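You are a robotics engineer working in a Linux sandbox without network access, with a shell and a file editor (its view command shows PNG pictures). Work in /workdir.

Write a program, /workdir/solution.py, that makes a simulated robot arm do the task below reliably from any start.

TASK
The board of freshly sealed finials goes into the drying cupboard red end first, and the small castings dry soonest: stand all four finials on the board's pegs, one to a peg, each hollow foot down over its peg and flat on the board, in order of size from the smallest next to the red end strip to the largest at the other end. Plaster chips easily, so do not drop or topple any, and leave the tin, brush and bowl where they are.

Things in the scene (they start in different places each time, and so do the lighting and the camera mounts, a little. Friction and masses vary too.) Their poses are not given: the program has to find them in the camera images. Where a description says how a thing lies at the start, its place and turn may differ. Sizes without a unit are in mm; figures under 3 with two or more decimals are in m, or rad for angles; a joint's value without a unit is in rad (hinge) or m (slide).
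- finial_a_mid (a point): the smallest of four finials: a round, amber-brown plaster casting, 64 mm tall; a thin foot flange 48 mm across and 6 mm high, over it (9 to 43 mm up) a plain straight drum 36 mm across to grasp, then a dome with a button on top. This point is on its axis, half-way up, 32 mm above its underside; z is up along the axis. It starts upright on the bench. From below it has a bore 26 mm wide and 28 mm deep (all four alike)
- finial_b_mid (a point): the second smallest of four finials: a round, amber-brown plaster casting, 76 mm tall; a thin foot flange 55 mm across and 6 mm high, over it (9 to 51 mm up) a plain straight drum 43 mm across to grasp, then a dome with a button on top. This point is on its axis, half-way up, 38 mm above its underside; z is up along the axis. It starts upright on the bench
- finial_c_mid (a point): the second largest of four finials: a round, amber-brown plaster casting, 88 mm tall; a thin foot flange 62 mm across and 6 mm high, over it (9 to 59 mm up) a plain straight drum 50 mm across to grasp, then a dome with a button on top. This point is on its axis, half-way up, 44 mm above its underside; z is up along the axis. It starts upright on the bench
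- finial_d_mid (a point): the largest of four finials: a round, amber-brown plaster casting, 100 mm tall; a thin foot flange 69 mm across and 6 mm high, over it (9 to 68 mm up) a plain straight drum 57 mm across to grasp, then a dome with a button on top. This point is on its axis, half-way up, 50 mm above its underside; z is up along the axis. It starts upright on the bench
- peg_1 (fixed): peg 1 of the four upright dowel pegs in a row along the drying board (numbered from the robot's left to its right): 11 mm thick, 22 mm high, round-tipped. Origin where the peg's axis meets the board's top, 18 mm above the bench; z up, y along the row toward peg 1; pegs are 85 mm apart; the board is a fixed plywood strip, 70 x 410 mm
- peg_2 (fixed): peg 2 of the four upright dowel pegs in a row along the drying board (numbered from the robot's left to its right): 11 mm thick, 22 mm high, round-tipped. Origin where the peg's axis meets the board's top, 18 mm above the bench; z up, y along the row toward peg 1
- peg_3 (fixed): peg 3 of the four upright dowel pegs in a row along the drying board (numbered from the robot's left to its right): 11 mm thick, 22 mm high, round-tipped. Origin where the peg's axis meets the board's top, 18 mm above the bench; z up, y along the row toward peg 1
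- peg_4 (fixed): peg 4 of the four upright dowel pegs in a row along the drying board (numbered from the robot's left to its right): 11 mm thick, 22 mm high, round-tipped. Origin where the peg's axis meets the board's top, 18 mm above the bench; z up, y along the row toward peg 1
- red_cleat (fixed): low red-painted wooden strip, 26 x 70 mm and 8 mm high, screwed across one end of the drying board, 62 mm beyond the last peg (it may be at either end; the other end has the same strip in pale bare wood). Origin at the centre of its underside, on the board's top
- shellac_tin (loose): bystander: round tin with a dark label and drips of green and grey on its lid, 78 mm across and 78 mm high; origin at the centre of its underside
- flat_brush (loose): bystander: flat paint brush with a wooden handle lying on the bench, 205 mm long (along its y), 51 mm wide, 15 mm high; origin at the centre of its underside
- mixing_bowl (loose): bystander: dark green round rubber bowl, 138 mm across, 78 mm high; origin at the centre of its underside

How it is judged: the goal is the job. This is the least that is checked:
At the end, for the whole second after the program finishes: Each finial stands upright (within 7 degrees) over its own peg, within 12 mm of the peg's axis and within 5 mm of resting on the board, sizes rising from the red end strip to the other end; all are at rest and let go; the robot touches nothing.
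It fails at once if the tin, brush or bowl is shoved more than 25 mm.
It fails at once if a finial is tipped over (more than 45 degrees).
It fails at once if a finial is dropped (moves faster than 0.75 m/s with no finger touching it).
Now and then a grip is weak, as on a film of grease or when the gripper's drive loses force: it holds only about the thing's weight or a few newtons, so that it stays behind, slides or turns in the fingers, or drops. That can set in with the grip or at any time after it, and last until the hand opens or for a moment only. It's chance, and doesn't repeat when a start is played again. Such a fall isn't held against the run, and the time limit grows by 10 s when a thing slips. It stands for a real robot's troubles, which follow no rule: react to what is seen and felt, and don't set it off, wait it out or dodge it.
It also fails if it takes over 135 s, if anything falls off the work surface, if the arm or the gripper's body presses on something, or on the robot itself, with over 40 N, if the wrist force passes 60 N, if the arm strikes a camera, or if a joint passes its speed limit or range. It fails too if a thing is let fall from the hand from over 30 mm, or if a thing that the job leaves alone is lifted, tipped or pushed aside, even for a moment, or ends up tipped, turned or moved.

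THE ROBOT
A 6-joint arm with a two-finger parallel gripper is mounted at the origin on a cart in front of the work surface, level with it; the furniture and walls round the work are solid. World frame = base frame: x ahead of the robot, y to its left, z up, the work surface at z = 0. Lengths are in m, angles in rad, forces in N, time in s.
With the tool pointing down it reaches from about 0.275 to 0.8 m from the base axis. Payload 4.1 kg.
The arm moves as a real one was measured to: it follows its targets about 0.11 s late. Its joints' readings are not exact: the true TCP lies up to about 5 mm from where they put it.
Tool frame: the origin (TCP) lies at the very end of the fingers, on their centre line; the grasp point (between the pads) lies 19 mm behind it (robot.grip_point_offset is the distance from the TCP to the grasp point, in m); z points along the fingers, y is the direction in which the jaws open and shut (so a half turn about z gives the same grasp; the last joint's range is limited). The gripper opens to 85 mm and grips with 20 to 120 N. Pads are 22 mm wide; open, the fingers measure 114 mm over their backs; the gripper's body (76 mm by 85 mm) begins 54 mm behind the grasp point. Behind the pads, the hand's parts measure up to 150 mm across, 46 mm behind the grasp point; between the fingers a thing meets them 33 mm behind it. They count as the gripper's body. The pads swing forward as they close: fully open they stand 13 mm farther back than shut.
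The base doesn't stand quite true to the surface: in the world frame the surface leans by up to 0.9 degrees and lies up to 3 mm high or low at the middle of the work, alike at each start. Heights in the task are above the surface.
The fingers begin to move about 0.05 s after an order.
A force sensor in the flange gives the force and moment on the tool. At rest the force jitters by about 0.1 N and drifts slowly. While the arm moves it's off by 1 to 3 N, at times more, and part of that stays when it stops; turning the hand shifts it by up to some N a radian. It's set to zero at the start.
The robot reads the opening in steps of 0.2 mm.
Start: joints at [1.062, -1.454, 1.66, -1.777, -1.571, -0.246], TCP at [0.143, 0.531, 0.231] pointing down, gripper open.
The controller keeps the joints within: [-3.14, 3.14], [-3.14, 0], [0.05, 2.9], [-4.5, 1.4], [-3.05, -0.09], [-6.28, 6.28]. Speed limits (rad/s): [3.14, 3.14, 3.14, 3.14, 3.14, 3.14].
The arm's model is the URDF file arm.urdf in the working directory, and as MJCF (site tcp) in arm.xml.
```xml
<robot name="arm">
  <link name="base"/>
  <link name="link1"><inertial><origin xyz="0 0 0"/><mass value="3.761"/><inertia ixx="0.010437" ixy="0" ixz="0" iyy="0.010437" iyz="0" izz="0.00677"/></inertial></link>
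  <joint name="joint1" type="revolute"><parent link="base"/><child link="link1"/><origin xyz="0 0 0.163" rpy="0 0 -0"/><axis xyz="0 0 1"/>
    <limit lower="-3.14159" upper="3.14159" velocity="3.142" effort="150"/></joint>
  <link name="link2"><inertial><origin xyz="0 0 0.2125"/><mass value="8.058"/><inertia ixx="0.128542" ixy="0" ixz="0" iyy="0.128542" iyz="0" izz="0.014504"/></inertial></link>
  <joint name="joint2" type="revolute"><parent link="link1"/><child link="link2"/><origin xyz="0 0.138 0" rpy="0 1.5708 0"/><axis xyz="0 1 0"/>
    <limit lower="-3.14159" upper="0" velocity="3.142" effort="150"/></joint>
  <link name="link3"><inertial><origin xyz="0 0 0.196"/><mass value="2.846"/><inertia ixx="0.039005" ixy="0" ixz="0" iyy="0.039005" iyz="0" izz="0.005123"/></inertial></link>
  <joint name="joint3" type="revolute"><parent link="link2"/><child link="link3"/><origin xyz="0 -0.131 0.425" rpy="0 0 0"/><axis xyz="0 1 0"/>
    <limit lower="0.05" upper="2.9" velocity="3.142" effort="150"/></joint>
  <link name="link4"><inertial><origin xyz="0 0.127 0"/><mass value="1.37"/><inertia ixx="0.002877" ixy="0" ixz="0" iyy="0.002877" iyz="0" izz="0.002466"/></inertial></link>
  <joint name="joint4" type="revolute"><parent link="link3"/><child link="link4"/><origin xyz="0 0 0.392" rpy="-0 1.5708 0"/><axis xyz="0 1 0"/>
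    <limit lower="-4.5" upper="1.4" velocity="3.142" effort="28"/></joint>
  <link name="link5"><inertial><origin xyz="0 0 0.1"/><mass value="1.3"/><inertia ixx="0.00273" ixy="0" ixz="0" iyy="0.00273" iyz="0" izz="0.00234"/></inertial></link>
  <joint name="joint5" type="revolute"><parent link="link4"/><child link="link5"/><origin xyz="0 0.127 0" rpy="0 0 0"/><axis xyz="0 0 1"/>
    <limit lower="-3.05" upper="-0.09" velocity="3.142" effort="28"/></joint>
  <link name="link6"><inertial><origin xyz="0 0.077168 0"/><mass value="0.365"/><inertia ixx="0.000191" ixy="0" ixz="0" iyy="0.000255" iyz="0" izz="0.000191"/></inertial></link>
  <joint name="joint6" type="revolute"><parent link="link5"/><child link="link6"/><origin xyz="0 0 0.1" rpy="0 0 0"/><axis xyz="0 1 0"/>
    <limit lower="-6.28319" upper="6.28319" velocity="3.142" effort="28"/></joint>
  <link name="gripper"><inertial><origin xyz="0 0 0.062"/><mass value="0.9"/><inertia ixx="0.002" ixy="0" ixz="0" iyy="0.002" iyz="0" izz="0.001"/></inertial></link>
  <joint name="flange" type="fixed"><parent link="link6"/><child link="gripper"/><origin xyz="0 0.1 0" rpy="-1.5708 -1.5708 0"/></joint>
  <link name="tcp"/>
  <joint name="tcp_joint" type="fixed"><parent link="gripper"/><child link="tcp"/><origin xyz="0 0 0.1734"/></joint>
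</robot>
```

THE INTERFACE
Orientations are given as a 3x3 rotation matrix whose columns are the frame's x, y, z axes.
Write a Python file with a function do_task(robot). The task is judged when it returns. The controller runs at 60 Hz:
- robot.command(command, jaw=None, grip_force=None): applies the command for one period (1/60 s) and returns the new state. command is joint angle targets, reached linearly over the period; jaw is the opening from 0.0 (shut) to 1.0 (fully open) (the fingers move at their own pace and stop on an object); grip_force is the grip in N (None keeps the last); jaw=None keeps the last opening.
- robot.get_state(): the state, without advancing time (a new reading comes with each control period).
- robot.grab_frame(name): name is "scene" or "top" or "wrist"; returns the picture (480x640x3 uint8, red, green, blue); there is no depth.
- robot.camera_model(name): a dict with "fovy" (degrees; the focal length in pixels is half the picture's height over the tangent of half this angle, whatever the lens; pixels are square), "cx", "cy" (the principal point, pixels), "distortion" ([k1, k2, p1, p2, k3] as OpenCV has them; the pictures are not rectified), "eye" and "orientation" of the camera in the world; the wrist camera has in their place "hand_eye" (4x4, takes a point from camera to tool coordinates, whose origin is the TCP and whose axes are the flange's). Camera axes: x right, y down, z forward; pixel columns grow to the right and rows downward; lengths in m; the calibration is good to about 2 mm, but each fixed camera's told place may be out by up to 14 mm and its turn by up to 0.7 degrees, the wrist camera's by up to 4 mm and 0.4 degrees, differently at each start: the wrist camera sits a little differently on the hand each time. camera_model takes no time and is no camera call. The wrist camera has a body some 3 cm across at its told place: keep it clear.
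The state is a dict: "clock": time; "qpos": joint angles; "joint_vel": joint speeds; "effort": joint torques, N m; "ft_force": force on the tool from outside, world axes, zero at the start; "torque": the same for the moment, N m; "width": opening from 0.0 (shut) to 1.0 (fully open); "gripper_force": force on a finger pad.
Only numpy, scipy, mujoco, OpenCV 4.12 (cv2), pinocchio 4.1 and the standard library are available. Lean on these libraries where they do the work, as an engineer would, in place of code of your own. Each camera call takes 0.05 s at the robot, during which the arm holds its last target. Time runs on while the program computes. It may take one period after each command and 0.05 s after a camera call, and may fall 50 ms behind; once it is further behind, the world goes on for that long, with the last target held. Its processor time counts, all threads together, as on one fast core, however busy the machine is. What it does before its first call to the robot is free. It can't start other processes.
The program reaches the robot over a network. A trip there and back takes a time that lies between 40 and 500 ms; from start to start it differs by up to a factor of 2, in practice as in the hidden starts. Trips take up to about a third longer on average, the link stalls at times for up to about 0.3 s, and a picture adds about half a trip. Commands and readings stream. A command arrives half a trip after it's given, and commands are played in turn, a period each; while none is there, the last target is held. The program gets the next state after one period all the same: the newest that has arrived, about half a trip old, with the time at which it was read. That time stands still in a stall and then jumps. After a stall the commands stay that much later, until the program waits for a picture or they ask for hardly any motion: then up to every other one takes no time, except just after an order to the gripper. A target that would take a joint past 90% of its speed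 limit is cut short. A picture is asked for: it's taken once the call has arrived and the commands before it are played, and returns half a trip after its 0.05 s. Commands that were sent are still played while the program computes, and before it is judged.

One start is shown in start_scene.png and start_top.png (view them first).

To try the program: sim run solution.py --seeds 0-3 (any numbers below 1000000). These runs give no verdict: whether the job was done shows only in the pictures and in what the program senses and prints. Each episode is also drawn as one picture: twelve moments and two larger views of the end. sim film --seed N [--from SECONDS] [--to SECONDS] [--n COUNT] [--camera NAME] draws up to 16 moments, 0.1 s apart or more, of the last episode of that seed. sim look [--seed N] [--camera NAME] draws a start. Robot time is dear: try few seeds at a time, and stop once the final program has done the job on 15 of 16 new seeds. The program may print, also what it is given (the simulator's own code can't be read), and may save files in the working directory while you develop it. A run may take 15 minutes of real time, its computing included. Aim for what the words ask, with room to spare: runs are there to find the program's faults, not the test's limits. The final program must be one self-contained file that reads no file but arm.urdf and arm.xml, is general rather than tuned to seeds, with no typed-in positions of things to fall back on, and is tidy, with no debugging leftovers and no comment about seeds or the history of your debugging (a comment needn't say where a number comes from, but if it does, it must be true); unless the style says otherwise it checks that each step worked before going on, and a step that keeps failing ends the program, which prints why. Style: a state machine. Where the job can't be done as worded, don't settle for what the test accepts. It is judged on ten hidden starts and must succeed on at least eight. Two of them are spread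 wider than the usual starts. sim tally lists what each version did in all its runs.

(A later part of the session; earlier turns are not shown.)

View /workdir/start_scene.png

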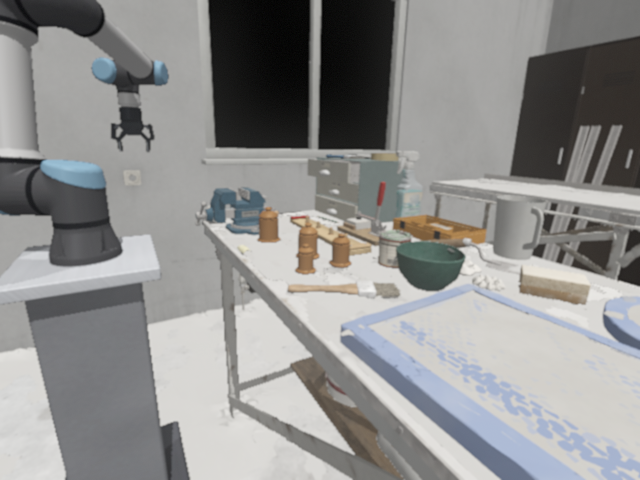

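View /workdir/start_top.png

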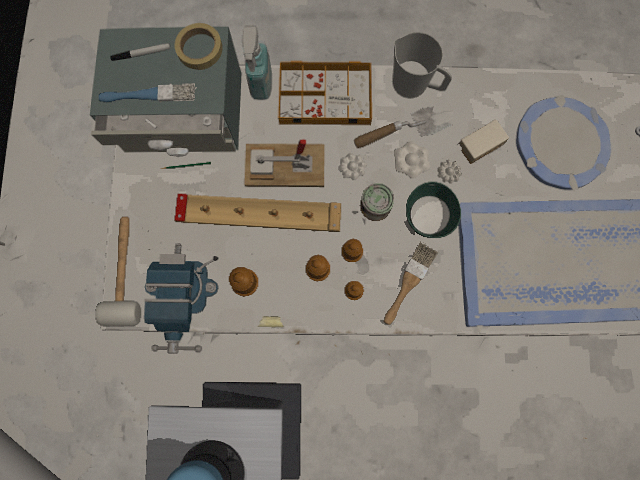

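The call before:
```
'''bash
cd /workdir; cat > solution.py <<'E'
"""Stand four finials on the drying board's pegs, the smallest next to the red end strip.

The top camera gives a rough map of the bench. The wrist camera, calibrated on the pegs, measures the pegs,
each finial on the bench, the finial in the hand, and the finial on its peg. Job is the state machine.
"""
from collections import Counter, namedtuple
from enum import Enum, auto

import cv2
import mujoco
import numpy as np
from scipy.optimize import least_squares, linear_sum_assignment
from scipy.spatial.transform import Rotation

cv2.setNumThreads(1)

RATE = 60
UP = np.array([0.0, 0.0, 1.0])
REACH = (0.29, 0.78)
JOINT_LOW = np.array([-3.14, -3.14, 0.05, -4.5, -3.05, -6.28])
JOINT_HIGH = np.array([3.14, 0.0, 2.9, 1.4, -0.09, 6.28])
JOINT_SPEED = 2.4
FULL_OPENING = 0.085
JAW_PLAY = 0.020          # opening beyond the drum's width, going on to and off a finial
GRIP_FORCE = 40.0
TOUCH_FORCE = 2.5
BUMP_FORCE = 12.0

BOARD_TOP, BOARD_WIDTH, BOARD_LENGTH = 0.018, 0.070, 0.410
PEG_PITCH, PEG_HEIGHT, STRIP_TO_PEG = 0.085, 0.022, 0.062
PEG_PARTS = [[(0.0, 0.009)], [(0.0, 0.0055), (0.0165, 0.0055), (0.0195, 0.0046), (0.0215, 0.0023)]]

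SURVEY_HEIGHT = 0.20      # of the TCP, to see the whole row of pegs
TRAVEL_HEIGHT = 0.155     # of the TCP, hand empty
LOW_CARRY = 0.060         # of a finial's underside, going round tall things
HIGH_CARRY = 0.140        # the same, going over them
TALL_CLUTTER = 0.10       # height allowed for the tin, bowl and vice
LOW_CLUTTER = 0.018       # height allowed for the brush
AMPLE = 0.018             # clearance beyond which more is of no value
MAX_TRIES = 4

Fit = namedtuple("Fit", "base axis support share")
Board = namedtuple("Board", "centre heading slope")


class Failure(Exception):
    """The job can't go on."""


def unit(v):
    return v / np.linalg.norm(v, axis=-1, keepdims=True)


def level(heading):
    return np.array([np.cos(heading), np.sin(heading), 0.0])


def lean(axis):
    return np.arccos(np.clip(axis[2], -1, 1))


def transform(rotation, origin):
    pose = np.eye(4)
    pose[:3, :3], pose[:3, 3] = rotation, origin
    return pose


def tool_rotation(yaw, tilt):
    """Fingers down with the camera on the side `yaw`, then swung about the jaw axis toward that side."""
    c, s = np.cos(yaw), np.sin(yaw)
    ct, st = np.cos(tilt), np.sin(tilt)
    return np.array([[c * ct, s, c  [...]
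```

View /workdir/m.png

```text
State.MEASURE_BOARD 0.8055331707000732 Board(centre=array([ 0.597, -0.098,  0.018]), heading=np.float64(-1.6406094968746698), slope=0.0)
State.MEASURE_BOARD 0.7587692737579346 Board(centre=array([0.576, 0.006, 0.018]), heading=np.float64(-1.4311699866353502), slope=0.0)
State.MEASURE_BOARD 0.6968166828155518 Board(centre=array([ 0.59 , -0.128,  0.018]), heading=np.float64(-1.6755160819145565), slope=0.0)
State.MEASURE_BOARD 0.5973360538482666 Board(centre=array([ 0.581, -0.114,  0.018]), heading=np.float64(1.5882496193148399), slope=0.0)
State.MEASURE_BOARD 0.8093619346618652 Board(centre=array([0.534, 0.005, 0.018]), heading=np.float64(1.4660765716752369), slope=0.0)
State.MEASURE_BOARD 0.7650439739227295 Board(centre=array([ 0.574, -0.074,  0.018]), heading=np.float64(1.5009831567151235), slope=0.0)
State.MEASURE_BOARD 0.8097407817840576 Board(centre=array([ 0.598, -0.167,  0.018]), heading=np.float64(-1.6406094968746698), slope=0.0)
State.MEASURE_BOARD 0.5672054290771484 Board(centre=array([ 0.602, -0.092,  0.018]), heading=np.float64(-1.6580627893946132), slope=0.0)
State.MEASURE_BOARD 0.5887813568115234 Board(centre=array([ 0.56 , -0.135,  0.018]), heading=np.float64(-1.4835298641951802), slope=0.0)
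```

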